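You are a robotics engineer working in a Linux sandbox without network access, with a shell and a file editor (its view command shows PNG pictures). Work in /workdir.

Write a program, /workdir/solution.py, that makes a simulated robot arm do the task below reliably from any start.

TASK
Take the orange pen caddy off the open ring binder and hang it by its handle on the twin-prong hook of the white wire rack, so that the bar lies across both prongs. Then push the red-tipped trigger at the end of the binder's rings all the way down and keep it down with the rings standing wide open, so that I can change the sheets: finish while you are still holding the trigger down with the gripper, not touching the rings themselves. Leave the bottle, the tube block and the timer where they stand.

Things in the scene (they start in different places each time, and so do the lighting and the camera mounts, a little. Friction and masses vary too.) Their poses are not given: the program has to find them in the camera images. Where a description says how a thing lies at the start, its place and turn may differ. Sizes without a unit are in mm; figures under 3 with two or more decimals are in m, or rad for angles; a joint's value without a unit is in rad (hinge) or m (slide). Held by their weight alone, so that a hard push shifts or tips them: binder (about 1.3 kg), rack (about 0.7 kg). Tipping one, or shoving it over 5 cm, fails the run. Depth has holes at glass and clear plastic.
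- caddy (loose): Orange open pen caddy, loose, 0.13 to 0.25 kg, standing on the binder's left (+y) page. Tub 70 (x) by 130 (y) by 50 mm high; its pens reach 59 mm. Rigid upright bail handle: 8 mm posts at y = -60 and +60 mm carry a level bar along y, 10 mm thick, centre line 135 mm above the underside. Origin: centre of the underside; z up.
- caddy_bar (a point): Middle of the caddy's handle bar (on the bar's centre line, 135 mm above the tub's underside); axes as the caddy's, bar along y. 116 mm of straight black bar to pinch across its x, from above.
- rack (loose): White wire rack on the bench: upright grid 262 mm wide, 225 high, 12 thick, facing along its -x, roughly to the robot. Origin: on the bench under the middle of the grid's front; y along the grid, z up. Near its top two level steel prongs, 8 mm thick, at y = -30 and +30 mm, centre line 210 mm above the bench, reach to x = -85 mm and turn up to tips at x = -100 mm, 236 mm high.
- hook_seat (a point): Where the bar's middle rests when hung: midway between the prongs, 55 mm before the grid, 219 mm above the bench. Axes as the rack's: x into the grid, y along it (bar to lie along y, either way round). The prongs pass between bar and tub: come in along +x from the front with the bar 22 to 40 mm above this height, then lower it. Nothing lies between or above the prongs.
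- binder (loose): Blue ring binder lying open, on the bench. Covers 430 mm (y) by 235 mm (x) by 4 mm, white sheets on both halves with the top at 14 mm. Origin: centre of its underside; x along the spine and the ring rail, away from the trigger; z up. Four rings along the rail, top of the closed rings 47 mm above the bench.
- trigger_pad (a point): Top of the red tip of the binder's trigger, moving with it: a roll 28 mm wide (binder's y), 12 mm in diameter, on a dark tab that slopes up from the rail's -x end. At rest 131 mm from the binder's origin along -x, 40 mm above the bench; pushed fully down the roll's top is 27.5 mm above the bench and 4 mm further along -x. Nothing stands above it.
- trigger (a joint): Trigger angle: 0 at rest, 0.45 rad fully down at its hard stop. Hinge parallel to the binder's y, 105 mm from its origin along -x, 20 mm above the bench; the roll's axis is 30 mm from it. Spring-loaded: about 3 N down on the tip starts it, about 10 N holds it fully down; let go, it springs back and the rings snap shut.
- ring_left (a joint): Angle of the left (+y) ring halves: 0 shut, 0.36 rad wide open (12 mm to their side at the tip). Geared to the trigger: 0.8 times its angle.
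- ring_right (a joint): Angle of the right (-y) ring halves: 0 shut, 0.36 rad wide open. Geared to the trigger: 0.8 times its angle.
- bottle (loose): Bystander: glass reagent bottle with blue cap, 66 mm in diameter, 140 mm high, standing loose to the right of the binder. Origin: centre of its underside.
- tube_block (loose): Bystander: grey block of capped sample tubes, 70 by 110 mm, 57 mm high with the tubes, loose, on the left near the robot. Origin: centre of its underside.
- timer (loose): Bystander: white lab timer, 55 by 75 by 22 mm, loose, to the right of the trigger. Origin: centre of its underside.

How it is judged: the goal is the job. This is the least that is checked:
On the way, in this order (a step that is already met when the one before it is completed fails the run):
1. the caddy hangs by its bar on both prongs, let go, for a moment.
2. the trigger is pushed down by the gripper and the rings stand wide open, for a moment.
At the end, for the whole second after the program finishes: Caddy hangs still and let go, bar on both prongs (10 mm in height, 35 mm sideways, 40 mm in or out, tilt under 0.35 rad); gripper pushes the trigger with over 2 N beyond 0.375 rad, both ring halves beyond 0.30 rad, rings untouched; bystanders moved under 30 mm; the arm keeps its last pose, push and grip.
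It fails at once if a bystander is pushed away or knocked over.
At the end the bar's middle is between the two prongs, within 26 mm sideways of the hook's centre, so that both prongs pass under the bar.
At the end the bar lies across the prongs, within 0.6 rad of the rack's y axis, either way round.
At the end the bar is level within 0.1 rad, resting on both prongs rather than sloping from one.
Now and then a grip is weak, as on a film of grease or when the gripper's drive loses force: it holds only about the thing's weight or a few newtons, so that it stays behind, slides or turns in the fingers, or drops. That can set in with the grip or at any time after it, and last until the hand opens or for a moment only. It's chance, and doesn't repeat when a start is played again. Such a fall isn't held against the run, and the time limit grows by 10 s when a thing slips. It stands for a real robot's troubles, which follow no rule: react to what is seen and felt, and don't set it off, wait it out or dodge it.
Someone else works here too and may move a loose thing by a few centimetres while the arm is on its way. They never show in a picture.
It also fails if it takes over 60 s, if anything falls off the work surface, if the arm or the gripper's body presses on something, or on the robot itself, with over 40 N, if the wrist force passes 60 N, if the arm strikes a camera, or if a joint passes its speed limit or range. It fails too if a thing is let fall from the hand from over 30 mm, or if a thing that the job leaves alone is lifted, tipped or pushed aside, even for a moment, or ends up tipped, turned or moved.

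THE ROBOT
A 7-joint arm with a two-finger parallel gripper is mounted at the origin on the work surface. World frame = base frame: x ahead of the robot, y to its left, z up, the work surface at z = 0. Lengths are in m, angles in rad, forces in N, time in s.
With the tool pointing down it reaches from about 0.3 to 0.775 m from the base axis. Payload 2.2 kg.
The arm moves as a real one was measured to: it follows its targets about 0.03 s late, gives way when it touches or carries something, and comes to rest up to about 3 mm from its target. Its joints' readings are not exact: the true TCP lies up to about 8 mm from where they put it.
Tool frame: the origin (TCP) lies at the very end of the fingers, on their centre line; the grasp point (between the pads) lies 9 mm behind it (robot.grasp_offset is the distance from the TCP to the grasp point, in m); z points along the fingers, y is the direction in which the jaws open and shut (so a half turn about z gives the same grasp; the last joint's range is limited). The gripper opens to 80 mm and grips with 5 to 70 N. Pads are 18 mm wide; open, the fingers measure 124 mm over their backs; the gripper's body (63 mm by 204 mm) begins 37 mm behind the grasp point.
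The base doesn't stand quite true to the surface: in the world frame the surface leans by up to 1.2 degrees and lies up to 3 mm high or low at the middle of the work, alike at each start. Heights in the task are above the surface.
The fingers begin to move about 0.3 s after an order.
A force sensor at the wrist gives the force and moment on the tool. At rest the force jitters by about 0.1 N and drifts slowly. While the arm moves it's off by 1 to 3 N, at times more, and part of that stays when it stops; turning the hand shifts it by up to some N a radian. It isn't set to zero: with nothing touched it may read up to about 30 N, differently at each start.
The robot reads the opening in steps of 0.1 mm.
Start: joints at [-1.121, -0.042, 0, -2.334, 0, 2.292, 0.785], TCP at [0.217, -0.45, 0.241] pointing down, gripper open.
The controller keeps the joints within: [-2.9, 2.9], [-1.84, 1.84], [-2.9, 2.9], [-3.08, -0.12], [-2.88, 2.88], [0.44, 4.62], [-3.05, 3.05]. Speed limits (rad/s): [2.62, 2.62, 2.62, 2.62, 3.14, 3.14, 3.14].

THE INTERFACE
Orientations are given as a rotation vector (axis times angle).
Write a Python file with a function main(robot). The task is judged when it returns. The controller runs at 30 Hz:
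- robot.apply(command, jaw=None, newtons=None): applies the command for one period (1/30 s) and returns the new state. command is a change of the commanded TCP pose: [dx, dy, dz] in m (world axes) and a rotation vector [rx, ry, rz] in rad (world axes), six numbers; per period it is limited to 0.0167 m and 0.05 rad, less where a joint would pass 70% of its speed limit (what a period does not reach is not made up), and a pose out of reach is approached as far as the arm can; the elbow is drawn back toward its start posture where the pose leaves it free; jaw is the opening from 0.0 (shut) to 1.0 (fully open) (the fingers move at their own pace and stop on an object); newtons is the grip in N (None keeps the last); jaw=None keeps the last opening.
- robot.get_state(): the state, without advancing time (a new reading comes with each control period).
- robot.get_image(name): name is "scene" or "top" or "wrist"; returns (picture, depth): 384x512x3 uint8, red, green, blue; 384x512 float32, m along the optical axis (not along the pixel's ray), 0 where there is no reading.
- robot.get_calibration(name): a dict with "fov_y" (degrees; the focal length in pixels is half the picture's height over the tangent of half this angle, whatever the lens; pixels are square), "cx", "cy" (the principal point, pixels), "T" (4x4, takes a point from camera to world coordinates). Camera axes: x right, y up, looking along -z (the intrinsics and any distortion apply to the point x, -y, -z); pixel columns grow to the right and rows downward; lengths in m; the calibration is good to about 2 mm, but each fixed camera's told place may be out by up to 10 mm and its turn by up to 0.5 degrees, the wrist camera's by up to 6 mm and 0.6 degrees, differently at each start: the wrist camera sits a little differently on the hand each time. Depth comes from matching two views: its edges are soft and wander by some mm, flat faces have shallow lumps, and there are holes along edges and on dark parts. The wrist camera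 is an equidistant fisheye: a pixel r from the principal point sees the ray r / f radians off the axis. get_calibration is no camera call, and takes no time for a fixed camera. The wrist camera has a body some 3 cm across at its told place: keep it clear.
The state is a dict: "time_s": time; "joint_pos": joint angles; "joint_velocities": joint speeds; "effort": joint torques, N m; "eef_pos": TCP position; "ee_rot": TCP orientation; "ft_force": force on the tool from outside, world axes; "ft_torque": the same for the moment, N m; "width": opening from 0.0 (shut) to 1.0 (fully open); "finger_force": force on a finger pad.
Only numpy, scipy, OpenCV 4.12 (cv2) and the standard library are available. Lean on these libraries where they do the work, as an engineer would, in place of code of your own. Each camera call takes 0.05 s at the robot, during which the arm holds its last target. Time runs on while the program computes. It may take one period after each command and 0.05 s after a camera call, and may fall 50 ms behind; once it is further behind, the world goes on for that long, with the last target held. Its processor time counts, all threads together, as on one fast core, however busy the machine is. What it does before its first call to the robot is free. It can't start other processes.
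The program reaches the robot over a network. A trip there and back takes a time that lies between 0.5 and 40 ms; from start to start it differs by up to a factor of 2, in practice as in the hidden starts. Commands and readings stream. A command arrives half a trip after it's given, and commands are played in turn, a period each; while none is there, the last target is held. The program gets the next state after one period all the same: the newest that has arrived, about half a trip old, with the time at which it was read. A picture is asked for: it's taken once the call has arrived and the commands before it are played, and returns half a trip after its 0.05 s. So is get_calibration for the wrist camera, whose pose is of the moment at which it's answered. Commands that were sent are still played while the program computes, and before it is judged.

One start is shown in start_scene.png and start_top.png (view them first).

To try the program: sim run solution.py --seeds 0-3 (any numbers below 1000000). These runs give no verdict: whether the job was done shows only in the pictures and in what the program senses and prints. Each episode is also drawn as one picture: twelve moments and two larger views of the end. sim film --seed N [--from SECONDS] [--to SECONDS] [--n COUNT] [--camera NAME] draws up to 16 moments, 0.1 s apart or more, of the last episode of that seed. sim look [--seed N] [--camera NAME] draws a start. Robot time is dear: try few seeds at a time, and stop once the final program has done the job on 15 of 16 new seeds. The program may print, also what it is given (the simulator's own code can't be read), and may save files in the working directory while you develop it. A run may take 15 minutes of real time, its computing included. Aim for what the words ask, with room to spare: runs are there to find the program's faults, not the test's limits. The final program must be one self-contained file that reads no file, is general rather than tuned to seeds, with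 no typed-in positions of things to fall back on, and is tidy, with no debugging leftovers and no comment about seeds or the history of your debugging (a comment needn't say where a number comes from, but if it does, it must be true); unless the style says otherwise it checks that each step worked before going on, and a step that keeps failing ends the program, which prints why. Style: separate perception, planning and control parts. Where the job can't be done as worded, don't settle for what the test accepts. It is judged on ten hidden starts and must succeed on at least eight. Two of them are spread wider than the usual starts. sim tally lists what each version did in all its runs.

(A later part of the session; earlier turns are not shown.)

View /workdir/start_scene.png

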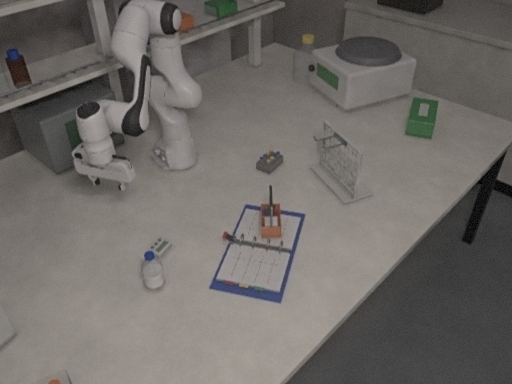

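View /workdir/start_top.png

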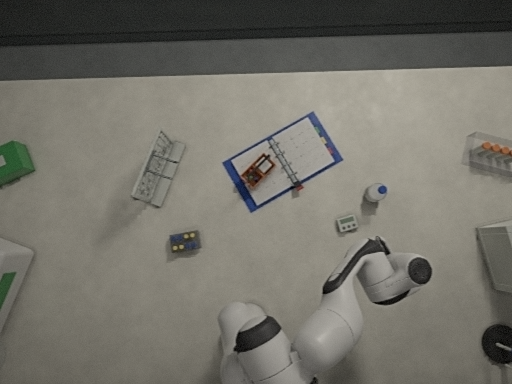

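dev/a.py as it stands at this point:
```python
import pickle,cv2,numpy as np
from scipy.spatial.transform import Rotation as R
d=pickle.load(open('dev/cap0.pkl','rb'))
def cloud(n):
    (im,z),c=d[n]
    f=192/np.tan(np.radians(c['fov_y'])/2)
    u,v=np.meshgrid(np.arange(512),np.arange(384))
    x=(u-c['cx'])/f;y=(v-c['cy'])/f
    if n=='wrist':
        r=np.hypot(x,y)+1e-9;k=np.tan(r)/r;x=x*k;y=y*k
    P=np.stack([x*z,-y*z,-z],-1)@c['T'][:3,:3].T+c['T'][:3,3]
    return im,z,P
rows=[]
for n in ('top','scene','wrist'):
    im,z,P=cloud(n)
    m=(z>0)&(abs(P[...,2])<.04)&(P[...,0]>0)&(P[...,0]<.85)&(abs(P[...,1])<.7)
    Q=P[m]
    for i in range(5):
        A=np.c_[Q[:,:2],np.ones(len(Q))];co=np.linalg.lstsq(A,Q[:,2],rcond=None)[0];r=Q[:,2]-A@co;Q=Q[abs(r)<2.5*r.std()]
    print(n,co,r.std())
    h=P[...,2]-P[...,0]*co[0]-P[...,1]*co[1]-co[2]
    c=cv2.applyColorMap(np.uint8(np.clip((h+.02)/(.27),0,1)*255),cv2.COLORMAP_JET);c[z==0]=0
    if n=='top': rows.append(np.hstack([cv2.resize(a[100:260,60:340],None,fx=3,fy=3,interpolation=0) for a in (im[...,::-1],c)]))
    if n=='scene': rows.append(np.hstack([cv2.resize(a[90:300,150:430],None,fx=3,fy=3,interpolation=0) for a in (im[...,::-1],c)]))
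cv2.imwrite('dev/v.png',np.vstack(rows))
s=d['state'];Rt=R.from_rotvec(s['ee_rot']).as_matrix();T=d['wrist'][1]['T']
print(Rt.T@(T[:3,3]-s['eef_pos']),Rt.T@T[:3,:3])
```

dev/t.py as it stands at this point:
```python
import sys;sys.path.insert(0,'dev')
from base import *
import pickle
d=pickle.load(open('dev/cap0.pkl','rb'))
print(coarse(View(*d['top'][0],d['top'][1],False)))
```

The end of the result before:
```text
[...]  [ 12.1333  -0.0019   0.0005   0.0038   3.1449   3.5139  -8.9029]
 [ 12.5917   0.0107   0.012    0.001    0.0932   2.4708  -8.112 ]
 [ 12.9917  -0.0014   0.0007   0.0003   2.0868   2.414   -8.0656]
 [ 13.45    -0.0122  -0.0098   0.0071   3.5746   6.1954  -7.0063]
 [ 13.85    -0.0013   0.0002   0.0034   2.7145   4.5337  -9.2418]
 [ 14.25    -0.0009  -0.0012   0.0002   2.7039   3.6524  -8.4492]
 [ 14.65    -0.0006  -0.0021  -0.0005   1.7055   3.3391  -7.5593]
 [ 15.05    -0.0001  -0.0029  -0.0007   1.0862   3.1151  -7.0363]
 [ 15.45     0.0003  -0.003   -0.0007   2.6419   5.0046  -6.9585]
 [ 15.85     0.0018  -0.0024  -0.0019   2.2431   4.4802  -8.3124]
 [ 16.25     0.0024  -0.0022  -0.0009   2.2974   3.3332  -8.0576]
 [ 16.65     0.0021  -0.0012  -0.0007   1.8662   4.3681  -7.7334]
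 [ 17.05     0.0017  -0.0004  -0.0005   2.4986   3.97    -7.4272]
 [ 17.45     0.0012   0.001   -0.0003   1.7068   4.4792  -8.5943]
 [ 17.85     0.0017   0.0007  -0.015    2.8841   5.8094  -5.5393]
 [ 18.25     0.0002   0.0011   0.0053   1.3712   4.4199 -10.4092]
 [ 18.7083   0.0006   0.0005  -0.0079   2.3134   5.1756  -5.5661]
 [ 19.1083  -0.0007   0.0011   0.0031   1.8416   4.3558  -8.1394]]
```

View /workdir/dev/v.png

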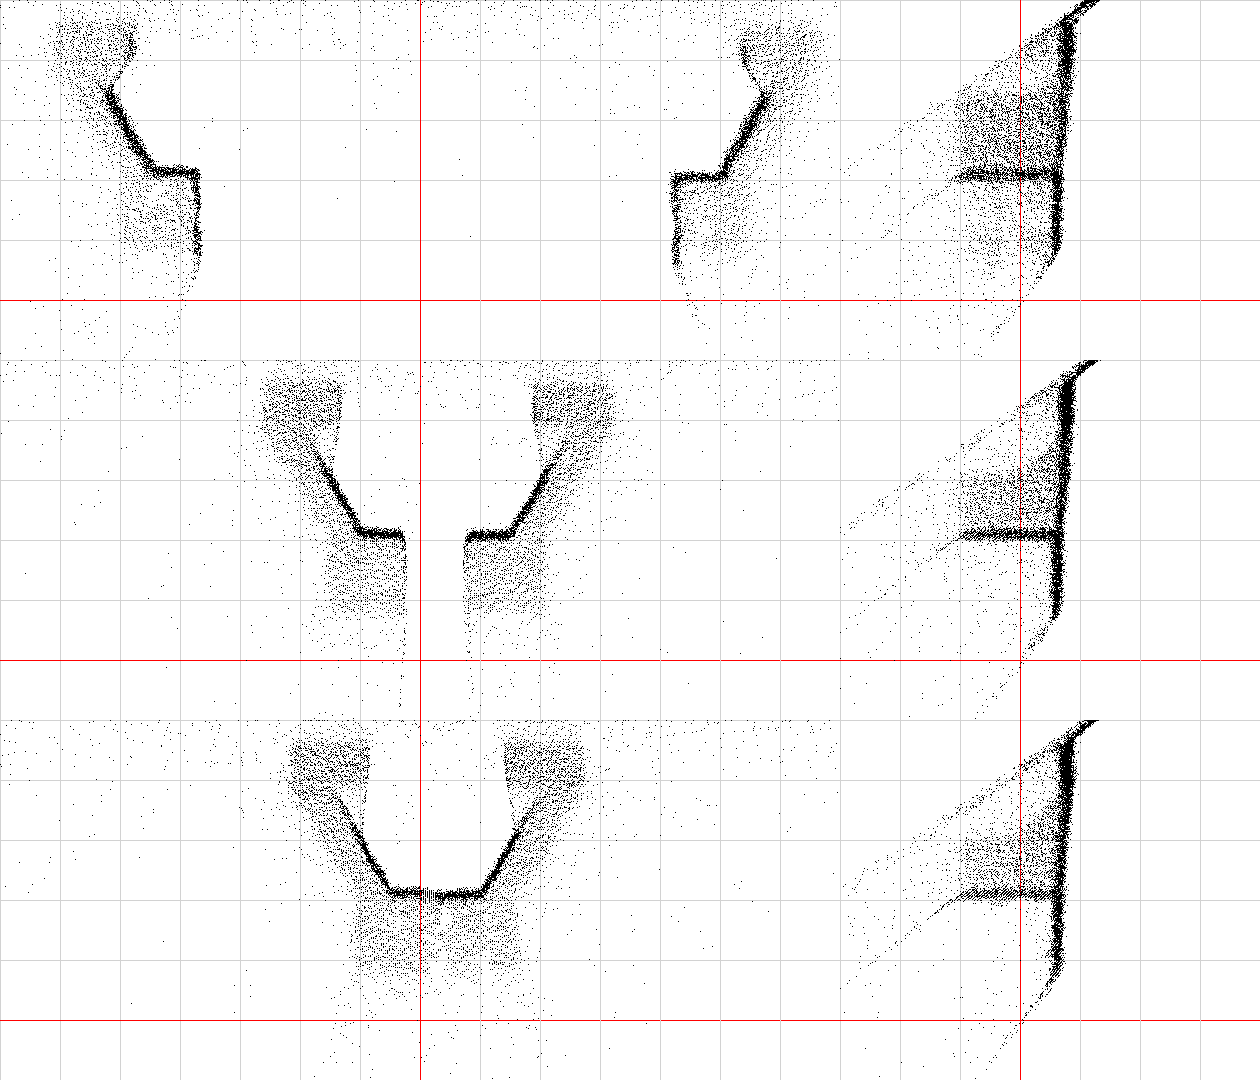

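```bash
cd /workdir; cat > solution.py <<'E'
"""Hang the pen caddy on the rack's hook, then hold the binder's trigger down.

The top camera gives a rough layout; every contact is aimed from a fresh,
close look with the wrist camera. Parts: geometry, perception, planning,
control, and the task that ties them together. Units: m, rad, N, s.
"""
from dataclasses import dataclass
from itertools import product

import cv2
import numpy as np
from scipy.ndimage import gaussian_filter1d
from scipy.spatial import cKDTree
from scipy.spatial.transform import Rotation

cv2.setNumThreads(1)

X, Y, Z = np.eye(3)

# Sizes of the things.
BAR_HEIGHT, BAR_RADIUS, BAR_LENGTH = 0.135, 0.005, 0.116
TUB_LENGTH, TUB_HEIGHT = 0.130, 0.050
GRID_WIDTH, GRID_HEIGHT, GRID_THICKNESS = 0.262, 0.225, 0.012
PRONG_Y, PRONG_HEIGHT, PRONG_RADIUS = 0.030, 0.210, 0.004
SEAT = np.array([-0.055, 0.0, 0.219])
BINDER_SIZE = (0.235, 0.430)
PAD_AT_REST = np.array([-0.131, 0.0, 0.040])
ROLL_RADIUS, ROLL_WIDTH = 0.006, 0.028
TRIGGER_TRAVEL = 0.0125

# Sizes of the hand, in the tool frame.
FULL_OPENING, FINGER_THICKNESS = 0.080, 0.022
PAD_FRONT_X, PAD_TOP_Z = 0.009, -0.018
HAND_BOXES = (  # centre, half size
    ((0.0, 0.0, -0.083), (0.032, 0.102, 0.037)),    # body
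    ((0.0, 0.0, -0.200), (0.060, 0.060, 0.085)),    # wrist
    ((0.062, 0.0, -0.095), (0.032, 0.020, 0.020)),  # camera and its bracket
)

# How the job is done.
TRAVEL_HEIGHT = 0.30     # of the empty hand's TCP, above everything in reach
BAR_DEPTH = 0.011        # of the bar's centre behind the finger ends
APPROACH_OPENING, RELEASE_OPENING = 0.045, 0.030
GRIP_FORCE = 50.0
ENTRY_LIFT = 0.032       # of the bar above its seat while it passes the tips
STAND_OFF = 0.160        # of the bar before the grid while the hook is measured
MAX_LEAN = 0.75          # of the hand from the vertical when setting down
PRESS_FORCE = 20.0


class Setback(Exception):
    """A step did not work; it may be tried again."""


class Failure(Exception):
    """A step keeps failing; the program ends."""


# ---------------------------------------------------------------- geometry

@dataclass
class Pose:
    pos: np.ndarray
    rot: np.ndarray

    def to_world(self, local):
        return np.asarray(local) @ self.rot.T + self.pos

    def to_local(self, world):
        return (np.asarray(world) - self.pos) @ self.rot

    def shifted(self, offset):
        return Pose(self.pos + offset, self.rot)


def unit(v):
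    return v / np.linalg.norm(v, axis=-1, keepdims=True)


def wrap(angle):
    return (angle + np.pi) % (2 * np.pi) - np.pi


def turn(rotvec):
    return Rotation.from_rotvec(rotvec).as_matrix()


def swing(a, b):
    """Rotation vector of the shortest turn from unit vector a to b."""
    axis = np.cross(a, b)
    sine = np.linalg.norm(axis)
    return axis * np.arctan2(sine, a @ b) / max(sine, 1e-9)


def frame(x, z):
    """Rotation with the given z axis and an x axis as near to x as can be."""
    y = unit(np.cross(z, x))
    return np.column_stack([np.cross(y, z), y, z])


def box_distance(points, centre, half):
    return np.linalg.norm(np.maximum(np.abs(points - centre) - half, 0), axis=-1)


def hand_distance(points, opening):
    """Distance of points in the tool frame from the hand."""
    mirrored = np.where([False, True, False], np.abs(points), points)
    finger = ((0.0, (opening + FINGER_THICKNESS) / 2, -0.023),
              (0.011, FINGER_THICKNESS / 2, 0.023))
    return np.min([box_distance(mirrored, *box) for box in (finger, *HAND_BOXES)], axis=0)


# -------------------------------------------------------------- perception

class Camera:
    """The lens of one camera: a ray of unit depth for each pixel."""

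    def __init__(self, calibration, fisheye, shape=(384, 512)):
        focal = 0.5 * shape[0] / np.tan(np.radians(calibration["fov_y"]) / 2)
        rows, cols = np.indices(shape)
        xy = np.stack([cols - calibration["cx"], calibration["cy"] - rows], -1) / focal
        if fisheye:
            angle = np.linalg.norm(xy, axis=-1, keepdims=True) + 1e-9
            xy *= np.tan(angle) / angle
        self.rays = np.dstack([xy, -np.ones(shape)])


class View:
    """One picture as world points, colour masks and heights above the bench."""

    def __init__(self, camera, pose, rgb, depth, tool=None, opening=0.0):
        self.origin, self.tool = pose.pos, tool
        self.rays = camera.rays @ pose.rot.T
        self.points = pose.pos + self.rays * depth[..., None]
        self.hand = np.zeros(depth.shape, bool)
        if tool is not None:
            near = (depth > 0) & (depth < 0.17)
            self.hand[near] = hand_distance(tool.to_local(self.points[near]), opening) < 0.003
            self.hand = cv2.dilate(self.hand.view(np.uint8), np.ones((5, 5), np.uint8)) > 0
        self.valid = (depth > 0) & ~self.hand

        sample = self.points[::6, ::6][self.valid[::6, ::6]]
        sample = sample[(np.abs(sample[:, 2]) < 0.06) & (np.hypot(*sample[:, :2].T) < 1.0)]
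        self.up, self.level = fit_bench(sample, 0.008 if tool is None else 0.002)
        self.height = self.points @ self.up - self.level

        hue, saturation, value = cv2.split(cv2.cvtColor(rgb, cv2.COLOR_RGB2HSV))
        bench_value = np.median(value[self.valid & (np.abs(self.height) < 0.01)])
        lit = value > 0.2 * bench_value
        self.blue = (hue > 100) & (hue < 125) & (saturation > 60) & lit
        self.orange = (hue > 4) & (hue < 18) & (saturation > 80) & lit
        self.red = ((hue < 5) | (hue > 170)) & (saturation > 110) & lit
        self.dark = (value < 0.55 * bench_value) & ~self.orange

    def at_height(self, mask, height):
        """Where the rays of the masked pixels reach a height above the bench."""
        rays = self.rays[mask]
        reach = (self.level + height - self.origin @ self.up) / (rays @ self.up)
        return self.origin + rays * reach[:, None]

    def on_bench(self, point):
        return point - self.up * (point @ self.up - self.level)


@dataclass
class Bar:
    """The caddy, given by its bar's middle, its direction and the caddy's up."""
    centre: np.ndarray
    axis: np.ndarray
    up: np.ndarray


@dataclass
class Layout:
    binder: Pose
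    caddy: Bar
    rack: Pose
    clutter: np.ndarray  # points of everything that stands on the bench, but the caddy


def random_tuples(points, count, size):
    picks = np.random.default_rng(0).integers(len(points), size=(size, count))
    return points[picks]


def thin(points, cell):
    """One point to each cell of a grid."""
    keys = np.floor(points / cell).astype(np.int64) @ 4096 ** np.arange(points.shape[1])
    return points[np.unique(keys, return_index=True)[1]]


def principal_axis(points):
    return np.linalg.eigh(np.cov(points.T))[1][:, -1]


def middle(values):
    """Midpoint and length of the range of values, stray ones aside."""
    low, high = np.percentile(values, [1, 99])
    return (low + high) / 2, high - low


def peak(values, cell=0.00025):
    counts, edges = np.histogram(values, np.arange(values.min(), values.max() + 2 * cell, cell))
    return edges[np.argmax(gaussian_filter1d(counts.astype(float), 2, mode="constant"))] + cell / 2


def blobs(mask, gap, min_pixels):
    """Connected parts of a mask, bridging small gaps, largest first."""
    closed = cv2.morphologyEx(mask.astype(np.uint8), cv2.MORPH_CLOSE, np.ones((gap, gap), np.uint8))
    _, labels, stats, _ = cv2.connectedComponentsWithStats(closed)
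    areas = stats[:, cv2.CC_STAT_AREA]
    return [(labels == i) & mask for i in np.argsort(-areas) if i and areas[i] >= min_pixels]


def outline(points):
    """Smallest rectangle seen from above: centre, long direction, width, length."""
    centre, (a, b), degrees = cv2.minAreaRect((points[:, :2] * 1000).astype(np.float32))
    direction = turn(Z * (np.radians(degrees) + (np.pi / 2 if b > a else 0))) @ X
    return (np.array([centre[0] / 1000, centre[1] / 1000, np.median(points[:, 2])]),
            direction, min(a, b) / 1000, max(a, b) / 1000)


def fit_bench(points, tolerance):
    """Normal and offset of the largest level plane."""
    if len(points) < 50:
        raise Setback("the bench is not in view")
    a, b, c = random_tuples(points, 120, 3)
    normals = np.cross(b - a, c - a)
    normals /= np.linalg.norm(normals, axis=1, keepdims=True) + 1e-12
    inliers = np.abs(normals @ points.T - np.sum(normals * a, 1)[:, None]) < tolerance
    flat = points[inliers[np.argmax(inliers.sum(1) * (np.abs(normals[:, 2]) > 0.997))]]
    normal = np.linalg.eigh(np.cov(flat.T))[1][:, 0]
    normal *= np.sign(normal[2])
    return normal, flat.mean(0) @ normal


def fit_line(points, tolerance, hint, max_angle):
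    """Points of the fullest straight line running near a given direction, or None."""
    if len(points) < 15:
        return None
    a, b = random_tuples(points, 300, 2)
    lengths = np.linalg.norm(b - a, axis=1)
    keep = (lengths > 0.02) & (np.abs((b - a) @ hint) > np.cos(max_angle) * lengths)
    if not keep.any():
        return None

    def near(starts, directions):
        offsets = points - starts[:, None]
        along = np.einsum("lpk,lk->lp", offsets, directions)
        return np.sum(offsets ** 2, -1) - along ** 2 < tolerance ** 2

    inliers = near(a[keep], unit(b[keep] - a[keep]))
    line = points[inliers[np.argmax(inliers.sum(1))]]
    for _ in range(2):
        line = points[near(line.mean(0)[None], principal_axis(line)[None])[0]]
    return line if len(line) >= 12 else None


def rod_axis(view, surface, radius):
    """A point on the axis of a round rod, and its direction, from its visible side."""
    axis, centre = principal_axis(surface), surface.mean(0)
    inward = centre - view.origin
    return centre + unit(inward - axis * (inward @ axis)) * radius * np.pi / 4, axis


def wrist_camera_error(points):
    """How far the open fingers' pads appear from their true place (tool frame)."""
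    x, y, z = points.T
    pads = (np.abs(np.abs(y) - 0.043) < 0.013) & (np.abs(x) < 0.02) & (z > -0.028) & (z < 0.005)
    if pads.sum() < 300:
        raise Setback("the fingers are not in the wrist camera's view")
    top, front = peak(z[pads]), peak(x[pads])
    faces = pads & (z > top + 0.002) & (x < front - 0.002)
    centre = (peak(y[faces & (y > 0)]) + peak(y[faces & (y < 0)])) / 2
    error = np.array([front - PAD_FRONT_X, centre, top - PAD_TOP_Z])
    if np.abs(error).max() > 0.009:
        raise Setback("the fingers are not where they should be in the wrist camera's view")
    return error


def within_reach(point):
    return 0.2 < np.hypot(*point[:2]) < 0.9 and point[0] > 0


def survey_caddy(view):
    """Rough place of the caddy in the top view, as if it stood on the bench."""
    for blob in blobs(view.orange, 7, 120):
        centre, direction, width, length = outline(view.at_height(blob, TUB_HEIGHT))
        if within_reach(centre) and 0.08 < length < 0.19 and width > 0.035:
            return Bar(view.on_bench(centre) + view.up * BAR_HEIGHT, direction, view.up)
    raise Setback("the caddy is not in the top camera's view")


def survey_binder(view, caddy):
    """The binder, from the strips of blue cover round its pages."""
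    strips = [view.at_height(blob, 0.004) for blob in blobs(view.blue, 3, 40)]
    strips = [s for s in strips
              if outline(s)[3] > 0.09 and np.linalg.norm((s.mean(0) - caddy.centre)[:2]) < 0.45]
    if strips:
        centre, left, width, length = outline(np.vstack(strips))
        if np.allclose((width, length), BINDER_SIZE, atol=0.04):
            left *= np.sign(left @ (caddy.centre - centre))
            return Pose(view.on_bench(centre), frame(np.cross(left, Z), view.up))
    raise Setback("the binder is not in the top camera's view")


def survey_rack(view):
    """The rack, from the top rail of its grid."""
    found = []
    for blob in blobs(view.valid & (np.abs(view.height - GRID_HEIGHT) < 0.035), 9, 50):
        points = view.points[blob]
        if len(points) < 15 or not within_reach(points.mean(0)):
            continue
        rail = fit_line(thin(points, 0.003) * [1, 1, 0], 0.012, X, np.pi / 2)
        if rail is not None:
            centre, _, _, length = outline(rail)
            found.append((abs(length - GRID_WIDTH), centre, np.cross(principal_axis(rail), Z)))
    misfit, centre, inward = min(found, key=lambda f: f[0], default=(np.inf, None, None))
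    if misfit > 0.07:
        raise Setback("the rack is not in the top camera's view")
    inward *= np.sign(inward @ centre)
    return Pose(view.on_bench(centre - inward * GRID_THICKNESS / 2), frame(inward, view.up))


def survey(view):
    caddy = survey_caddy(view)
    binder = survey_binder(view, caddy)
    standing = view.points[view.valid & (view.height > 0.02) & (view.height < 0.26)]
    standing = standing[np.linalg.norm((standing - caddy.centre)[:, :2], axis=1) > 0.09]
    return Layout(binder, caddy, survey_rack(view), thin(standing, 0.01))


def find_caddy(view):
    """The caddy in a wrist view, in any attitude: the black rod beside the orange tub."""
    parts = blobs(view.orange & view.valid, 15, 400)
    if not parts:
        raise Setback("the caddy is not in view")
    tub = thin(view.points[parts[0]], 0.004)
    tub = tub[np.linalg.norm(tub - np.median(tub, 0), axis=1) < 0.10]
    if len(tub) < 50:
        raise Setback("too little of the caddy is in view")
    tub_centre, lengthwise = tub.mean(0), principal_axis(tub)
    dark = view.points[view.dark & view.valid & (view.height > 0.012)]
    along = (dark - tub_centre) @ lengthwise
    away = np.linalg.norm(dark - tub_centre - np.outer(along, lengthwise), axis=1)
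    dark = dark[(np.abs(along) < 0.10) & (away > 0.065) & (away < 0.135)]
    rod = fit_line(thin(dark, 0.002), 0.006, lengthwise, 0.5)
    if rod is None:
        raise Setback("the caddy's bar is not in view")
    centre, axis = rod_axis(view, rod, BAR_RADIUS)
    shift, length = middle((rod - centre) @ axis)
    if length < 0.6 * BAR_LENGTH:
        raise Setback("too little of the caddy's bar is in view")
    if abs(length - BAR_LENGTH) > 0.012:
        shift = middle((tub - centre) @ axis)[0]
    centre = centre + axis * shift
    up = unit(np.cross(axis, np.cross(centre - tub_centre, axis)))
    for _ in range(2):
        across = np.cross(axis, up)
        up = unit(up * 0.1 - across * middle((tub - centre) @ across)[0])
    return Bar(centre, axis, up)


def find_held_bar(view):
    """Middle and direction of the gripped bar in the tool frame, from its near half."""
    local = view.tool.to_local(view.points[view.valid & (view.height > 0.15)])
    local = local[box_distance(local, (0.055, 0.0, 0.0), (0.040, 0.010, 0.035)) == 0]
    rod = fit_line(thin(local, 0.0015), 0.0055, X, 0.6)
    if rod is None:
        raise Setback("the bar is not in the fingers")
    end = np.percentile(rod[:, 0], 99)
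    straight = rod[rod[:, 0] < end - 0.010]
    if len(straight) < 12:
        raise Setback("the bar has slid along the fingers")
    centre, axis = rod_axis(view, view.tool.to_world(straight), BAR_RADIUS)
    centre, axis = view.tool.to_local(centre), unit(axis @ view.tool.rot * [1, 0, 1])
    axis *= np.sign(axis[0])
    to_end = np.percentile((rod - centre) @ axis, 99)
    return (centre + axis * (to_end - 0.063)) * [1, 0, 1], axis


def find_rack(view, guess):
    """The rack in a wrist view: its grid gives depth and turn, its prongs side and height."""
    seen = view.valid & ~view.orange & (view.height > 0.07) & (view.height < 0.235)
    points = thin(view.points[seen], 0.002)
    points = points[box_distance(guess.to_local(points), (-0.02, 0, 0.15), (0.14, 0.21, 0.15)) == 0]
    level = Pose(view.on_bench(guess.pos), frame(guess.rot[:, 0], view.up))
    local = level.to_local(points)
    grid = fit_line(thin(local, 0.006) * [1, 1, 0], 0.008, Y, 0.6)
    if grid is None or outline(grid)[3] < 0.15:
        raise Setback("the rack's grid is not in view")
    inward = np.cross(principal_axis(grid), Z)
    inward *= np.sign(inward[0])
    rack = Pose(level.to_world(grid.mean(0) - inward * 0.004), frame(level.rot @ inward, view.up))

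    local = rack.to_local(points)
    local = local[box_distance(local, (-0.050, 0, PRONG_HEIGHT), (0.030, 0.2, 0.009)) == 0]
    cells = thin(local[:, :2], 0.003)
    sides = np.arange(-0.12, 0.12, 0.001)
    support = [np.sum(np.abs(cells[:, 1] - sides[:, None] - y) < 0.005, 1)
               for y in (-PRONG_Y, PRONG_Y)]
    both = np.minimum(*support)
    if both.max() < 12:
        raise Setback("the hook's prongs are not in view")
    side = sides[np.argmax(both)]
    prongs = [local[np.abs(local[:, 1] - side - y) < 0.007] for y in (-PRONG_Y, PRONG_Y)]
    side = np.mean([np.median(p[:, 1]) for p in prongs])
    top = np.mean([np.percentile(p[:, 2], 75) for p in prongs])
    return Pose(rack.to_world([0, side, top - PRONG_HEIGHT - PRONG_RADIUS]), rack.rot)


def find_trigger(view, guess):
    """Top of the red roll in a wrist view, with the binder's axes."""
    found = []
    for blob in blobs(view.red, 3, 60):
        heights = view.height[blob & view.valid]
        if len(heights) < 20 or not 0.012 < np.median(heights) < 0.05:
            continue
        surface = view.at_height(blob, np.median(heights))
        _, _, width, length = outline(surface)
        if abs(length - ROLL_WIDTH) < 0.007 and width < 0.018:
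            found.append(rod_axis(view, surface, ROLL_RADIUS))
    found = [f for f in found if np.linalg.norm(f[0] - guess.pos) < 0.11]
    if not found:
        raise Setback("the trigger's red tip is not in view")
    centre, axis = min(found, key=lambda f: np.linalg.norm(f[0] - guess.pos))
    spine = np.cross(axis, view.up)
    return Pose(centre + view.up * ROLL_RADIUS, frame(spine * np.sign(spine @ guess.rot[:, 0]), view.up))


def ring_gap(view, pad):
    """Width of the opening between the halves of the ring nearest to the trigger."""
    local = pad.to_local(view.points[view.valid])
    y = local[box_distance(local, (0.055, 0, 0.006), (0.022, 0.045, 0.010)) == 0, 1]
    if min(np.sum(y > 0), np.sum(y < 0)) < 20:
        raise Setback("the rings are not in view")
    return np.percentile(y[y > 0], 2) - np.percentile(y[y < 0], 98)


def hangs_well(bar, rack):
    offset = rack.to_local(bar.centre) - SEAT
    axis = np.abs(bar.axis @ rack.rot)
    return bool(np.all(np.abs(offset) < (0.030, 0.020, 0.007))
                and axis[0] < 0.4 and axis[2] < 0.07 and bar.up @ rack.rot[:, 2] > np.cos(0.3))


# ---------------------------------------------------------------- planning

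@dataclass
class Grasp:
    pose: Pose
    opening: float
    square: bool  # upright and near the bar's middle, so fit for hanging


def lean_and_yaw(pose):
    """Split a tool orientation into a lean and a yaw within the last joint's range."""
    lean = swing(-Z, pose.rot[:, 2])
    x = turn(-lean) @ pose.rot[:, 0]
    neutral = np.arctan2(pose.pos[1], pose.pos[0]) + np.pi / 4
    twist = wrap(np.arctan2(x[1], x[0]) - neutral)
    return lean, neutral + twist, twist


def between(start, goal):
    """The straight way from one pose to another, and its angle of turn."""
    (lean0, yaw0, _), (lean1, yaw1, _) = lean_and_yaw(start), lean_and_yaw(goal)

    def pose_at(share):
        yaw = yaw0 + share * (yaw1 - yaw0)
        upright = frame(np.array([np.cos(yaw), np.sin(yaw), 0]), -Z)
        return Pose(start.pos + share * (goal.pos - start.pos),
                    turn(lean0 + share * (lean1 - lean0)) @ upright)

    return pose_at, np.hypot(yaw1 - yaw0, np.linalg.norm(lean1 - lean0))


def pointing_down(position, direction, up):
    """Tool pose with its x along a direction, whichever way round suits the last joint."""
    poses = [Pose(position, frame(sign * direction, -up)) for sign in (1, -1)]
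    return min(poses, key=lambda pose: abs(lean_and_yaw(pose)[2]))


def rack_points(rack):
    """The rack's grid and prongs as points to keep clear of."""
    grid = [(0.006, y, z) for y in np.linspace(-GRID_WIDTH / 2, GRID_WIDTH / 2, 14)
            for z in np.linspace(0.025, GRID_HEIGHT, 9)]
    prongs = [(x, y, np.interp(x, (-0.100, -0.085), (0.236, PRONG_HEIGHT)))
              for x in np.linspace(-0.100, 0, 14) for y in (-PRONG_Y, PRONG_Y)]
    return rack.to_world(grid + prongs)


def height_of(point, rack):
    return rack.to_local(point)[2]


def raised_to(pose, height, rack):
    return pose.shifted(Z * (height - height_of(pose.pos, rack)))


def entry_pose(pose, rack):
    """The pose drawn back along the fingers up to travelling height."""
    fingers = pose.rot[:, 2]
    return pose.shifted(fingers * (TRAVEL_HEIGHT - height_of(pose.pos, rack)) / fingers[2])


def lifting_path(pose, rack):
    """From a grasp up to carrying height, first coming out from under or off the hook."""
    path = []
    x, y, _ = rack.to_local(pose.pos)
    if -0.135 < x < 0 and abs(y) < 0.11:
        path.append(pose.shifted(Z * ENTRY_LIFT))
        path.append(path[-1].shifted(rack.rot[:, 0] * (-STAND_OFF - x)))
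    return path + [raised_to((path or [pose])[-1], SEAT[2] + ENTRY_LIFT - BAR_DEPTH, rack)]


def clearance(path, opening, obstacles):
    """Least distance of the hand from the obstacles along a path of fixed orientation."""
    places = np.vstack([np.linspace(a.pos, b.pos, 9) for a, b in zip(path, path[1:])])
    return hand_distance((obstacles - places[:, None]) @ path[0].rot, opening).min()


def plan_grasp(bar, rack):
    """The plainest grasp of the bar that keeps the hand clear of the rack and the bench."""
    up = rack.rot[:, 2]
    upright = bar.up @ up > np.cos(0.3)
    opening = RELEASE_OPENING if height_of(bar.centre, rack) > 0.19 else APPROACH_OPENING
    obstacles = rack_points(rack)
    stations = [(0, 0), (0.012, 0), (-0.012, 0), (0.035, 0), (-0.035, 0),
                (0.035, 0.35), (-0.035, -0.35), (0.035, 0.7), (-0.035, -0.7)]
    options = []
    for way, (offset, pitch), roll in product((1, -1), stations, (0, 0.35, -0.35, 0.6, -0.6)):
        axis = bar.axis * way
        rot = frame(axis, -unit(up - axis * (up @ axis))) @ turn(X * roll) @ turn(-Y * pitch)
        pose = Pose(bar.centre + axis * offset + rot[:, 2] * BAR_DEPTH, rot)
        lean, _, twist = lean_and_yaw(pose)
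        lowest = height_of(pose.to_world([(0, 0.102, -0.046), (0, -0.102, -0.046)]).T.T, rack) \
            if False else rack.to_local(pose.to_world([(0, 0.102, -0.046), (0, -0.102, -0.046)]))[:, 2].min()
        if abs(twist) > 2.6 or np.linalg.norm(lean) > 1.0 or lowest < 0.025:
            continue
        square = upright and abs(offset) < 0.02 and roll == 0
        askew = np.arccos(np.clip(-rot[:, 2] @ bar.up, -1, 1))
        cost = 10 * (not square) + 50 * abs(offset) + 2 * askew + 0.3 * abs(twist)
        options.append((cost, Grasp(pose, opening, square)))
    best, best_room = None, 0.006
    for _, grasp in sorted(options, key=lambda option: option[0]):
        path = [entry_pose(grasp.pose, rack), grasp.pose, *lifting_path(grasp.pose, rack)]
        room = clearance(path, opening, obstacles)
        if room > 0.014:
            return grasp
        if room > best_room:
            best, best_room = grasp, room
    if best is None:
        raise Setback("the hand cannot reach the caddy's bar where it lies")
    return best


def hook_pose(rack, held, x, lift):
    """Tool pose that holds the bar level across the prongs, at depth x and lift above its seat."""
    centre, axis = held
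    rot = pointing_down(rack.pos, rack.rot[:, 1], rack.rot[:, 2]).rot @ turn(swing(axis, X))
    # A grip off the middle is shared between the fingers' and the posts' room beside the prongs.
    anchor = centre - axis * (centre @ axis) / 2
    return Pose(rack.to_world([x, 0, SEAT[2] + lift]) - rot @ anchor, rot)


def carrying_path(start, goal, rack):
    """Way to the stand-off that passes in front of the rack."""
    x = rack.to_local(start.pos)[0]
    if x < -STAND_OFF + 0.02:
        return [goal]
    return [start.shifted(rack.rot[:, 0] * (-STAND_OFF - x)), goal]


def free_spot(near, layout, rack):
    """The nearest bare place on the bench with room for the caddy and the hand."""
    spots = rack.to_world([(x, y, 0) for x in np.arange(-0.60, -0.20, 0.02)
                           for y in np.arange(-0.40, 0.40, 0.02)])
    room = cKDTree(layout.clutter[:, :2]).query(spots[:, :2])[0]
    from_binder = box_distance(layout.binder.to_local(spots)[:, :2], 0, np.divide(BINDER_SIZE, 2))
    radius = np.hypot(*spots[:, :2].T)
    page = layout.binder.to_world([0, 0.11, 0])
    spots = spots[(room > 0.12) & (from_binder > 0.09) & (radius > 0.40) & (radius < 0.65)]
    spots = np.vstack([spots, page])
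    return spots[np.argmin(np.linalg.norm(spots - near, axis=1))]


def set_down_pose(tool, bar, spot, up):
    """Tool pose that stands the caddy, gripped as it lay, as upright as can be on a spot."""
    righting = swing(bar.up, up)
    for share in np.linspace(1, 0, 21):
        change = turn(righting * share)
        if -(change @ tool.rot)[2, 2] > np.cos(MAX_LEAN):
            break
    return Pose(spot + up * BAR_HEIGHT + change @ (tool.pos - bar.centre), change @ tool.rot)


def press_pose(pad, height):
    """Finger ends over the middle of the roll's path, the camera over the rings."""
    return Pose(pad.to_world([-0.0025, 0, height]), frame(pad.rot[:, 0], -pad.rot[:, 2]))


# ----------------------------------------------------------------- control

class Arm:
    """Smooth, watched motions of the arm and the gripper."""

    PERIOD = 1 / 30
    TURN_SPEED = 1.35
    RAMP_TIME = 0.4
    BUMP_FORCE = 14.0

    def __init__(self, robot):
        self.robot = robot
        self.state = robot.get_state()
        self.target = self.pose
        self.holding = False

    @property
    def pose(self):
        return Pose(self.state["eef_pos"].copy(), turn(self.state["ee_rot"]))

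    @property
    def opening(self):
        return self.state["width"] * FULL_OPENING

    @property
    def force(self):
        return self.state["ft_force"]

    def step(self, target=None, **gripper):
        target = target or self.target
        rotation = Rotation.from_matrix(target.rot @ self.target.rot.T).as_rotvec()
        self.state = self.robot.apply(np.r_[target.pos - self.target.pos, rotation], **gripper)
        self.target = target
        if self.holding and self.opening < BAR_RADIUS:
            self.holding = False
            raise Setback("the caddy slipped out of the fingers")

    def settle(self):
        for tick in range(20):
            self.step()
            if tick >= 2 and np.abs(self.state["joint_velocities"]).max() < 0.015:
                break

    def mean_force(self, ticks=5):
        readings = []
        for _ in range(ticks):
            self.step()
            readings.append(self.force)
        return np.mean(readings, 0)

    def glide(self, goal, speed):
        """Straight motion with soft ramps; stops at a bump."""
        pose_at, angle = between(self.target, goal)
        distance = np.linalg.norm(goal.pos - self.target.pos)
        cruise = max(1, round(max(distance / speed, angle / self.TURN_SPEED) / self.PERIOD))
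        ramp = np.hanning(2 + round(min(self.RAMP_TIME / self.PERIOD, 4 + 2 * cruise)))[1:-1]
        rates = np.convolve(np.ones(cruise), ramp)
        unloaded = self.force.copy()
        for share in np.cumsum(rates) / rates.sum():
            self.step(pose_at(share))
            if np.linalg.norm(self.force - unloaded) > self.BUMP_FORCE + 3 * angle * share:
                self.glide_back(pose_at, share, distance)
                raise Setback("the hand bumped into something")
            
    def glide_back(self, pose_at, share, distance):
        """Take back the last few millimetres of a motion."""
        for back in np.linspace(0, min(share, 0.01 / max(distance, 0.1)), 5):
            self.step(pose_at(share - back))

    def move(self, *path, speed=0.35, tolerance=0.004):
        """Follow a path, then trim away what the arm has not reached."""
        for goal in path:
            self.glide(goal, speed)
        for trims_left in (2, 1, 0):
            self.settle()
            pose = self.pose
            miss = np.linalg.norm(goal.pos - pose.pos)
            twist = Rotation.from_matrix(goal.rot @ pose.rot.T).magnitude()
            if (miss < tolerance and twist < 0.02) or not trims_left:
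                break
            self.target = pose
            self.glide(goal, 0.1)

    def lower_until(self, force, max_depth, speed):
        """Go straight down until the tool is pushed up; says whether it was."""
        unloaded = self.mean_force()[2]
        for _ in range(round(max_depth / speed / self.PERIOD)):
            self.step(self.target.shifted(-Z * speed * self.PERIOD))
            if self.force[2] - unloaded > force:
                return True
        return False

    def press(self, force, max_depth):
        """Go down until a steady force is reached, keeping over the same place."""
        unloaded, start = self.mean_force()[2], self.pose.pos
        for _ in range(200):
            shortfall = force - (self.force[2] - unloaded)
            if abs(shortfall) < 1.5 and abs(force - (self.mean_force()[2] - unloaded)) < 2.0:
                return
            drift = self.pose.pos - start
            if -drift[2] > max_depth:
                raise Setback("the fingers missed the trigger")
            sink = np.clip(0.0015 * shortfall, -0.01, 0.022) * self.PERIOD
            self.step(self.target.shifted(np.r_[-0.05 * drift[:2], -sink]))
        raise Setback("the push on the trigger did not become steady")

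    def set_jaws(self, opening, wait=True):
        self.holding = False
        self.step(jaw=opening / FULL_OPENING, newtons=GRIP_FORCE)
        for _ in range(60 if wait else 0):
            if abs(self.opening - opening) < 0.002:
                return
            self.step()
        if wait:
            raise Setback("the fingers did not reach their opening")

    def grip_bar(self):
        self.set_jaws(0.0, wait=False)
        openings = []
        for _ in range(60):
            self.step()
            openings.append(self.opening)
            if len(openings) > 14 and np.ptp(openings[-4:]) < 0.0003:
                break
        if abs(self.opening - 2 * BAR_RADIUS) > 0.004:
            raise Setback("the fingers did not close on the bar")
        if self.state["finger_force"] < 0.3 * GRIP_FORCE:
            raise Setback("the grip on the bar is weak")
        self.holding = True


class Eyes:
    """Takes views; the wrist camera's place on the hand is checked against the fingers."""

    def __init__(self, robot, arm):
        self.robot, self.arm = robot, arm
        top, wrist = robot.get_calibration("top"), robot.get_calibration("wrist")
        self.top_camera, self.wrist_camera = Camera(top, False), Camera(wrist, True)
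        self.top_pose = Pose(top["T"][:3, 3], top["T"][:3, :3])
        tool = arm.pose
        self.mount = Pose(tool.to_local(wrist["T"][:3, 3]), tool.rot.T @ wrist["T"][:3, :3])

    def align_wrist_camera(self):
        depth = self.robot.get_image("wrist")[1]
        points = self.mount.to_world((self.wrist_camera.rays * depth[..., None])[depth > 0])
        self.mount = self.mount.shifted(-wrist_camera_error(points))

    def top(self):
        return View(self.top_camera, self.top_pose, *self.robot.get_image("top"))

    def wrist(self):
        rgb, depth = self.robot.get_image("wrist")
        self.arm.step()
        tool = self.arm.pose
        camera = Pose(tool.to_world(self.mount.pos), tool.rot @ self.mount.rot)
        return View(self.wrist_camera, camera, rgb, depth, tool, self.arm.opening)


# -------------------------------------------------------------------- task

def persist(what, action, tries=3, recover=None):
    """Repeat an action through its setbacks; give up if it keeps failing."""
    for _ in range(tries):
        try:
            return action()
        except Setback as setback:
            reason = setback
            print(f"{what}: {reason}")
        if recover:
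            recover()
    raise Failure(f"{what} failed {tries} times, last because {reason}")


class Job:
    def __init__(self, robot):
        self.arm = Arm(robot)
        self.eyes = Eyes(robot, self.arm)
        self.home = self.arm.pose
        persist("aligning the wrist camera", self.eyes.align_wrist_camera)
        self.layout = persist("surveying the bench", lambda: survey(self.eyes.top()))
        self.rack, self.caddy = self.layout.rack, self.layout.caddy
        self.pad = Pose(self.layout.binder.to_world(PAD_AT_REST), self.layout.binder.rot)

    def run(self):
        persist("hanging the caddy", self.hang_caddy, 6, self.let_go)
        print("The caddy hangs on both prongs.")
        persist("pressing the trigger", self.press_trigger, 3, self.rise)
        print("Holding the trigger down with the rings wide open.")

    def rise(self):
        self.arm.move(entry_pose(self.arm.pose, self.rack), tolerance=0.01)

    def let_go(self):
        """After a setback: stand the caddy down if it is still held, and get clear."""
        arm = self.arm
        if arm.holding:
            arm.lower_until(4.0, 0.15, 0.05)
        place = arm.pose
        self.caddy = Bar(place.pos, place.rot[:, 0], Z)
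        arm.set_jaws(RELEASE_OPENING)
        self.rise()

    def hover(self, position, direction):
        pose = pointing_down(position, direction, self.rack.rot[:, 2])
        self.arm.move(raised_to(pose, TRAVEL_HEIGHT, self.rack), speed=0.4, tolerance=0.01)

    def look_at_caddy(self):
        """Update the caddy, and the rack too if it shows."""
        view = self.eyes.wrist()
        try:
            self.rack = find_rack(view, self.rack)
        except Setback:
            self.rack = Pose(self.rack.pos, frame(self.rack.rot[:, 0], view.up))
        self.caddy = find_caddy(view)

    def locate_caddy(self):
        """Look from above its last known place; failing that, ask the top camera."""
        self.hover(self.caddy.centre, self.caddy.axis)
        try:
            self.look_at_caddy()
        except Setback:
            self.hover(self.home.pos, self.home.rot[:, 0])
            self.caddy = survey_caddy(self.eyes.top())
            self.hover(self.caddy.centre, self.caddy.axis)
            self.look_at_caddy()

    def hang_caddy(self):
        for _ in range(4):
            self.locate_caddy()
            if hangs_well(self.caddy, self.rack):
                return
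            if self.pick_up().square:
                self.carry_to_hook()
            else:
                self.stand_in_the_open()
        raise Setback("the caddy does not hang on both prongs")

    def pick_up(self):
        arm = self.arm
        for _ in range(3):
            grasp = plan_grasp(self.caddy, self.rack)
            arm.set_jaws(grasp.opening, wait=False)
            near = grasp.pose.shifted(-grasp.pose.rot[:, 2] * 0.05)
            if between(arm.target, near)[1] > 0.3 or not grasp.square:
                self.rise()
                arm.move(entry_pose(grasp.pose, self.rack), tolerance=0.01)
            arm.move(near, speed=0.25)
            expected = self.caddy
            self.look_at_caddy()
            shift = self.caddy.centre - expected.centre
            if np.linalg.norm(shift) < 0.010 and abs(self.caddy.axis @ expected.axis) > np.cos(0.08):
                break
        else:
            raise Setback("the caddy does not keep its place")
        arm.move(grasp.pose.shifted(shift), speed=0.12, tolerance=0.002)
        arm.grip_bar()
        self.gripped_at = arm.pose
        for pose in lifting_path(arm.target, self.rack):
            arm.glide(pose, 0.2)
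        return grasp

    def stand_in_the_open(self):
        """Put down a caddy that could only be gripped askew, where it can be gripped squarely."""
        arm = self.arm
        spot = free_spot(arm.target.pos, self.layout, self.rack)
        goal = set_down_pose(self.gripped_at, self.caddy, spot, self.rack.rot[:, 2])
        arm.move(goal.shifted(Z * 0.11), goal.shifted(Z * 0.04), speed=0.25, tolerance=0.01)
        if not arm.lower_until(4.0, 0.07, 0.035):
            raise Setback("the caddy did not come to stand on the bench")
        arm.set_jaws(APPROACH_OPENING)
        self.caddy = Bar(spot, self.caddy.axis, Z)
        self.rise()

    def carry_to_hook(self):
        arm = self.arm
        held = (-Z * BAR_DEPTH, X)
        goal = hook_pose(self.rack, held, -STAND_OFF, ENTRY_LIFT)
        arm.move(*carrying_path(arm.target, goal, self.rack), speed=0.3, tolerance=0.01)
        for _ in range(4):
            view = self.eyes.wrist()
            held, self.rack = find_held_bar(view), find_rack(view, self.rack)
            goal = hook_pose(self.rack, held, -STAND_OFF, ENTRY_LIFT)
            miss = (goal.pos - arm.pose.pos) @ self.rack.rot
            if np.all(np.abs(miss) < (0.025, 0.005, 0.004)) and between(arm.pose, goal)[1] < 0.06:
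                break
            arm.move(goal, speed=0.15)
            if np.linalg.norm(miss) < 0.025:
                break
        arm.move(hook_pose(self.rack, held, SEAT[0], ENTRY_LIFT), speed=0.12)
        view = self.eyes.wrist()
        held, self.rack = find_held_bar(view), find_rack(view, self.rack)
        arm.move(hook_pose(self.rack, held, SEAT[0], 0.005), speed=0.1)
        if not arm.lower_until(3.0, 0.016, 0.012):
            raise Setback("the prongs were not felt under the bar")
        arm.set_jaws(RELEASE_OPENING)
        self.caddy = Bar(self.rack.to_world(SEAT), self.rack.rot[:, 1], Z)
        arm.glide(entry_pose(arm.target, self.rack), 0.15)

    def press_trigger(self):
        arm = self.arm
        arm.set_jaws(0.0, wait=False)
        arm.glide(raised_to(press_pose(self.pad, 0), TRAVEL_HEIGHT, self.rack), 0.4)
        arm.move(press_pose(self.pad, 0.14), tolerance=0.01)
        self.pad = find_trigger(self.eyes.wrist(), self.pad)
        for _ in range(3):
            arm.move(press_pose(self.pad, 0.035), speed=0.25)
            expected, self.pad = self.pad, find_trigger(self.eyes.wrist(), self.pad)
            if np.linalg.norm(self.pad.pos - expected.pos) < 0.010:
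                break
        else:
            raise Setback("the binder does not keep its place")
        arm.move(press_pose(self.pad, 0.006), speed=0.1, tolerance=0.0015)
        arm.press(PRESS_FORCE, 0.006 + TRIGGER_TRAVEL + 0.008)
        depth = -self.pad.to_local(arm.pose.pos)[2]
        gap = ring_gap(self.eyes.wrist(), self.pad)
        if depth < TRIGGER_TRAVEL - 0.004 or gap < 0.014:
            raise Setback(f"the trigger is only {depth * 1000:.0f} mm down "
                          f"and the rings {gap * 1000:.0f} mm open")


def main(robot):
    try:
        Job(robot).run()
    except (Failure, Setback) as reason:
        print(f"Stopped: {reason}")
E
python3 - <<'E'
s=open('/workdir/solution.py').read()
a=s.index("        lowest = height_of(pose.to_world");b=s.index("        if abs(twist) > 2.6")
s=s[:a]+"        lowest = min(height_of(pose.to_world([0, y, -0.046]), rack) for y in (-0.102, 0.102))\n"+s[b:]
open('/workdir/solution.py','w').write(s)
E
cat > dev/wrap.py <<'E'

# ---- development harness
import pickle as _pk, traceback as _tb
np.set_printoptions(precision=4,suppress=True,linewidth=200)
_main=main
class _Rec:
    def __init__(s,r): s.r=r; s.imgs=[]; s.log=[]; s.cal={}; s.grasp_offset=r.grasp_offset; s.st=r.get_state()
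    def apply(s,c,**k):
        s.st=s.r.apply(c,**k); s.log.append((np.array(c),k,s.st)); return s.st
    def get_state(s): return s.r.get_state()
    def get_calibration(s,n): s.cal[n]=s.r.get_calibration(n); return s.cal[n]
    def get_image(s,n):
        i=s.r.get_image(n); s.imgs.append((n,i,s.st)); return i
def _fmt(o):
    if isinstance(o,Pose): return f"{o.pos} yaw {np.arctan2(o.rot[1,0],o.rot[0,0]):.3f} z {o.rot[:2,2]}"
    if isinstance(o,Bar): return f"{o.centre} ax {o.axis} up {o.up}"
    if isinstance(o,Grasp): return f"{_fmt(o.pose)} sq {o.square}"
    if isinstance(o,Layout): return f"B {_fmt(o.binder)} C {o.caddy.centre} R {_fmt(o.rack)}"
    return str(o)
def _trace(name):
    f=globals()[name]
    def g(*a,**k):
        t=f"{_R.st['time_s']:5.2f} [{len(_R.imgs)-1}] {name}"
        try: r=f(*a,**k)
        except Setback as e:
            if name!='find_rack' : print(t,'X',e)
            raise
        extra=''
        if name=='hangs_well': extra=f"{a[1].to_local(a[0].centre)-SEAT} {a[0].axis@a[1].rot} {a[0].up@a[1].rot}" if r or a[0].centre[2]>.19 else None
        if extra is not None: print(t,_fmt(r),extra)
        return r
    globals()[name]=g
for _n in 'wrist_camera_error survey find_caddy find_rack find_held_bar find_trigger ring_gap plan_grasp hangs_well free_spot'.split(): _trace(_n)
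def _tm(name):
    f=getattr(Arm,name)
    def g(s,*a,**k):
        p0=s.pose.pos;f0=s.force
        r=f(s,*a,**k); print(f"{s.state['time_s']:5.2f} {name} {r} moved {s.pose.pos-p0} dF {s.force-f0} w {s.opening:.4f} ff {s.state['finger_force']:.1f}"); return r
    setattr(Arm,name,g)
for _n in 'lower_until press grip_bar'.split(): _tm(_n)
def main(robot):
    global _R
    _R=_Rec(robot)
    try: _main(_R)
    except Exception: print(_tb.format_exc())
    tag='%05d'%(abs(_R.cal['top']['cx'])*1e5%1e5)
    print('tag',tag)
    _pk.dump(dict(imgs=_R.imgs,log=_R.log,cal=_R.cal),open(f'/workdir/dev/r{tag}.pkl','wb'))
E
cat > dev/off.py <<'E'
import sys;sys.path.insert(0,'/workdir')
from solution import *
import pickle
np.set_printoptions(precision=4,suppress=True,linewidth=200)
class Fake:
    def __init__(s,cal,st): s.cal=cal;s.st=st
    def get_state(s): return s.st
    def apply(s,*a,**k): return s.st
    def get_calibration(s,n): return s.cal[n]
    def get_image(s,n): return s.img
class Rec:
    def __init__(s,D):
        if isinstance(D,str): D=pickle.load(open(f'/workdir/dev/r{D}.pkl','rb'))
        s.D=D;s.f=Fake(D['cal'],D['imgs'][0][2]);s.arm=Arm(s.f);s.eyes=Eyes(s.f,s.arm);s.f.img=D['imgs'][0][1];m=s.eyes.mount.pos;s.eyes.align_wrist_camera();s.err=m-s.eyes.mount.pos
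    def view(s,i):
        n,s.f.img,s.f.st=s.D['imgs'][i]
        v=s.eyes.top() if n=='top' else s.eyes.wrist();v.rgb=s.f.img[0];return v
E
cat > dev/t.py <<'E'
from off import *
import time
W=pickle.load(open('/workdir/dev/w0.pkl','rb'));ks=['w0','top','cad28','cad20','cad17','rack33','rack26','rack28','trig30','trig12','trig7']
r=Rec(dict(cal={'top':W['top'][1],'wrist':W['w0'][1]},imgs=[('top' if k=='top' else 'wrist',W[k][0],W[k][2]) for k in ks]));print(r.err)
L=survey(r.view(1));print(L.binder.pos,L.caddy,L.rack)
for i,k in enumerate(ks[2:],2):
    t=time.time();v=r.view(i);t1=time.time()
    if k[0]=='c': o=find_caddy(v);print(k,o,v.up,o.centre@v.up-v.level);g=plan_grasp(o,L.rack)
    if k[0]=='r': o=find_rack(v,L.rack);print(k,o.pos,o.rot[:,0],o.pos@v.up-v.level)
    if k[0]=='t': o=find_trigger(v,Pose(L.binder.to_world(PAD_AT_REST),L.binder.rot));print(k,o.pos,o.rot[:,0],o.pos@v.up-v.level,k=='trig7' and ring_gap(v,o))
    print('   ',t1-t,time.time()-t1)
E
python3 dev/t.py
```

```text
[-0.0028  0.0028 -0.0029]
[ 0.65   -0.0974  0.0031] Bar(centre=array([0.7057, 0.0205, 0.1372]), axis=array([0.0095, 1.    , 0.    ]), up=array([-0.0061,  0.0108,  0.9999])) Pose(pos=array([ 0.4857,  0.4659, -0.0039]), rot=array([[ 0.6961, -0.7179, -0.0061],
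       [ 0.7179,  0.696 ,  0.0108],
       [-0.0035, -0.0119,  0.9999]]))
cad28 Bar(centre=array([0.7055, 0.0226, 0.1589]), axis=array([-0.0686, -0.9975,  0.0142]), up=array([-0.0381,  0.0168,  0.9991])) [-0.0132  0.0159  0.9998] 0.14757535223117507
    0.021910905838012695 0.03332972526550293
cad20 Bar(centre=array([0.7058, 0.0223, 0.1556]), axis=array([-0.0655, -0.9978,  0.0103]), up=array([-0.0299,  0.0123,  0.9995])) [-0.0118  0.0156  0.9998] 0.14722133610976243
    0.030251264572143555 0.03543972969055176
cad17 Bar(centre=array([0.706 , 0.0224, 0.1573]), axis=array([-0.0648, -0.9978,  0.0105]), up=array([-0.0403,  0.0131,  0.9991])) [-0.0131  0.0152  0.9998] 0.1470772461727982
    0.023726463317871094 0.03882908821105957
rack33 [0.4851 0.4644 0.0014] [0.6889 0.7249 0.0005] -0.002493354934025327
    0.021105289459228516 0.06304049491882324
rack26 [ 0.4845  0.4647 -0.0005] [ 0.681   0.7323 -0.001 ] -0.0026414049108826297
    0.023672103881835938 0.05885195732116699
rack28 [0.4849 0.4632 0.0005] [0.6954 0.7186 0.0006] -0.0024100296160457758
    0.022850990295410156 0.03083038330078125
trig30 [ 0.5256 -0.0573  0.0498] [ 0.9451 -0.3259  0.0225] 0.03989119449264075 False
    0.01935577392578125 0.0050983428955078125
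trig12 [ 0.5242 -0.058   0.0472] [ 0.9522 -0.3047  0.0231] 0.039548218801107954 False
    0.028011798858642578 0.005390644073486328
trig7 [ 0.5242 -0.0581  0.0474] [ 0.9513 -0.3077  0.0202] 0.026847804316946805 0.0007238589906235202
    0.046703338623046875 0.020335912704467773
```

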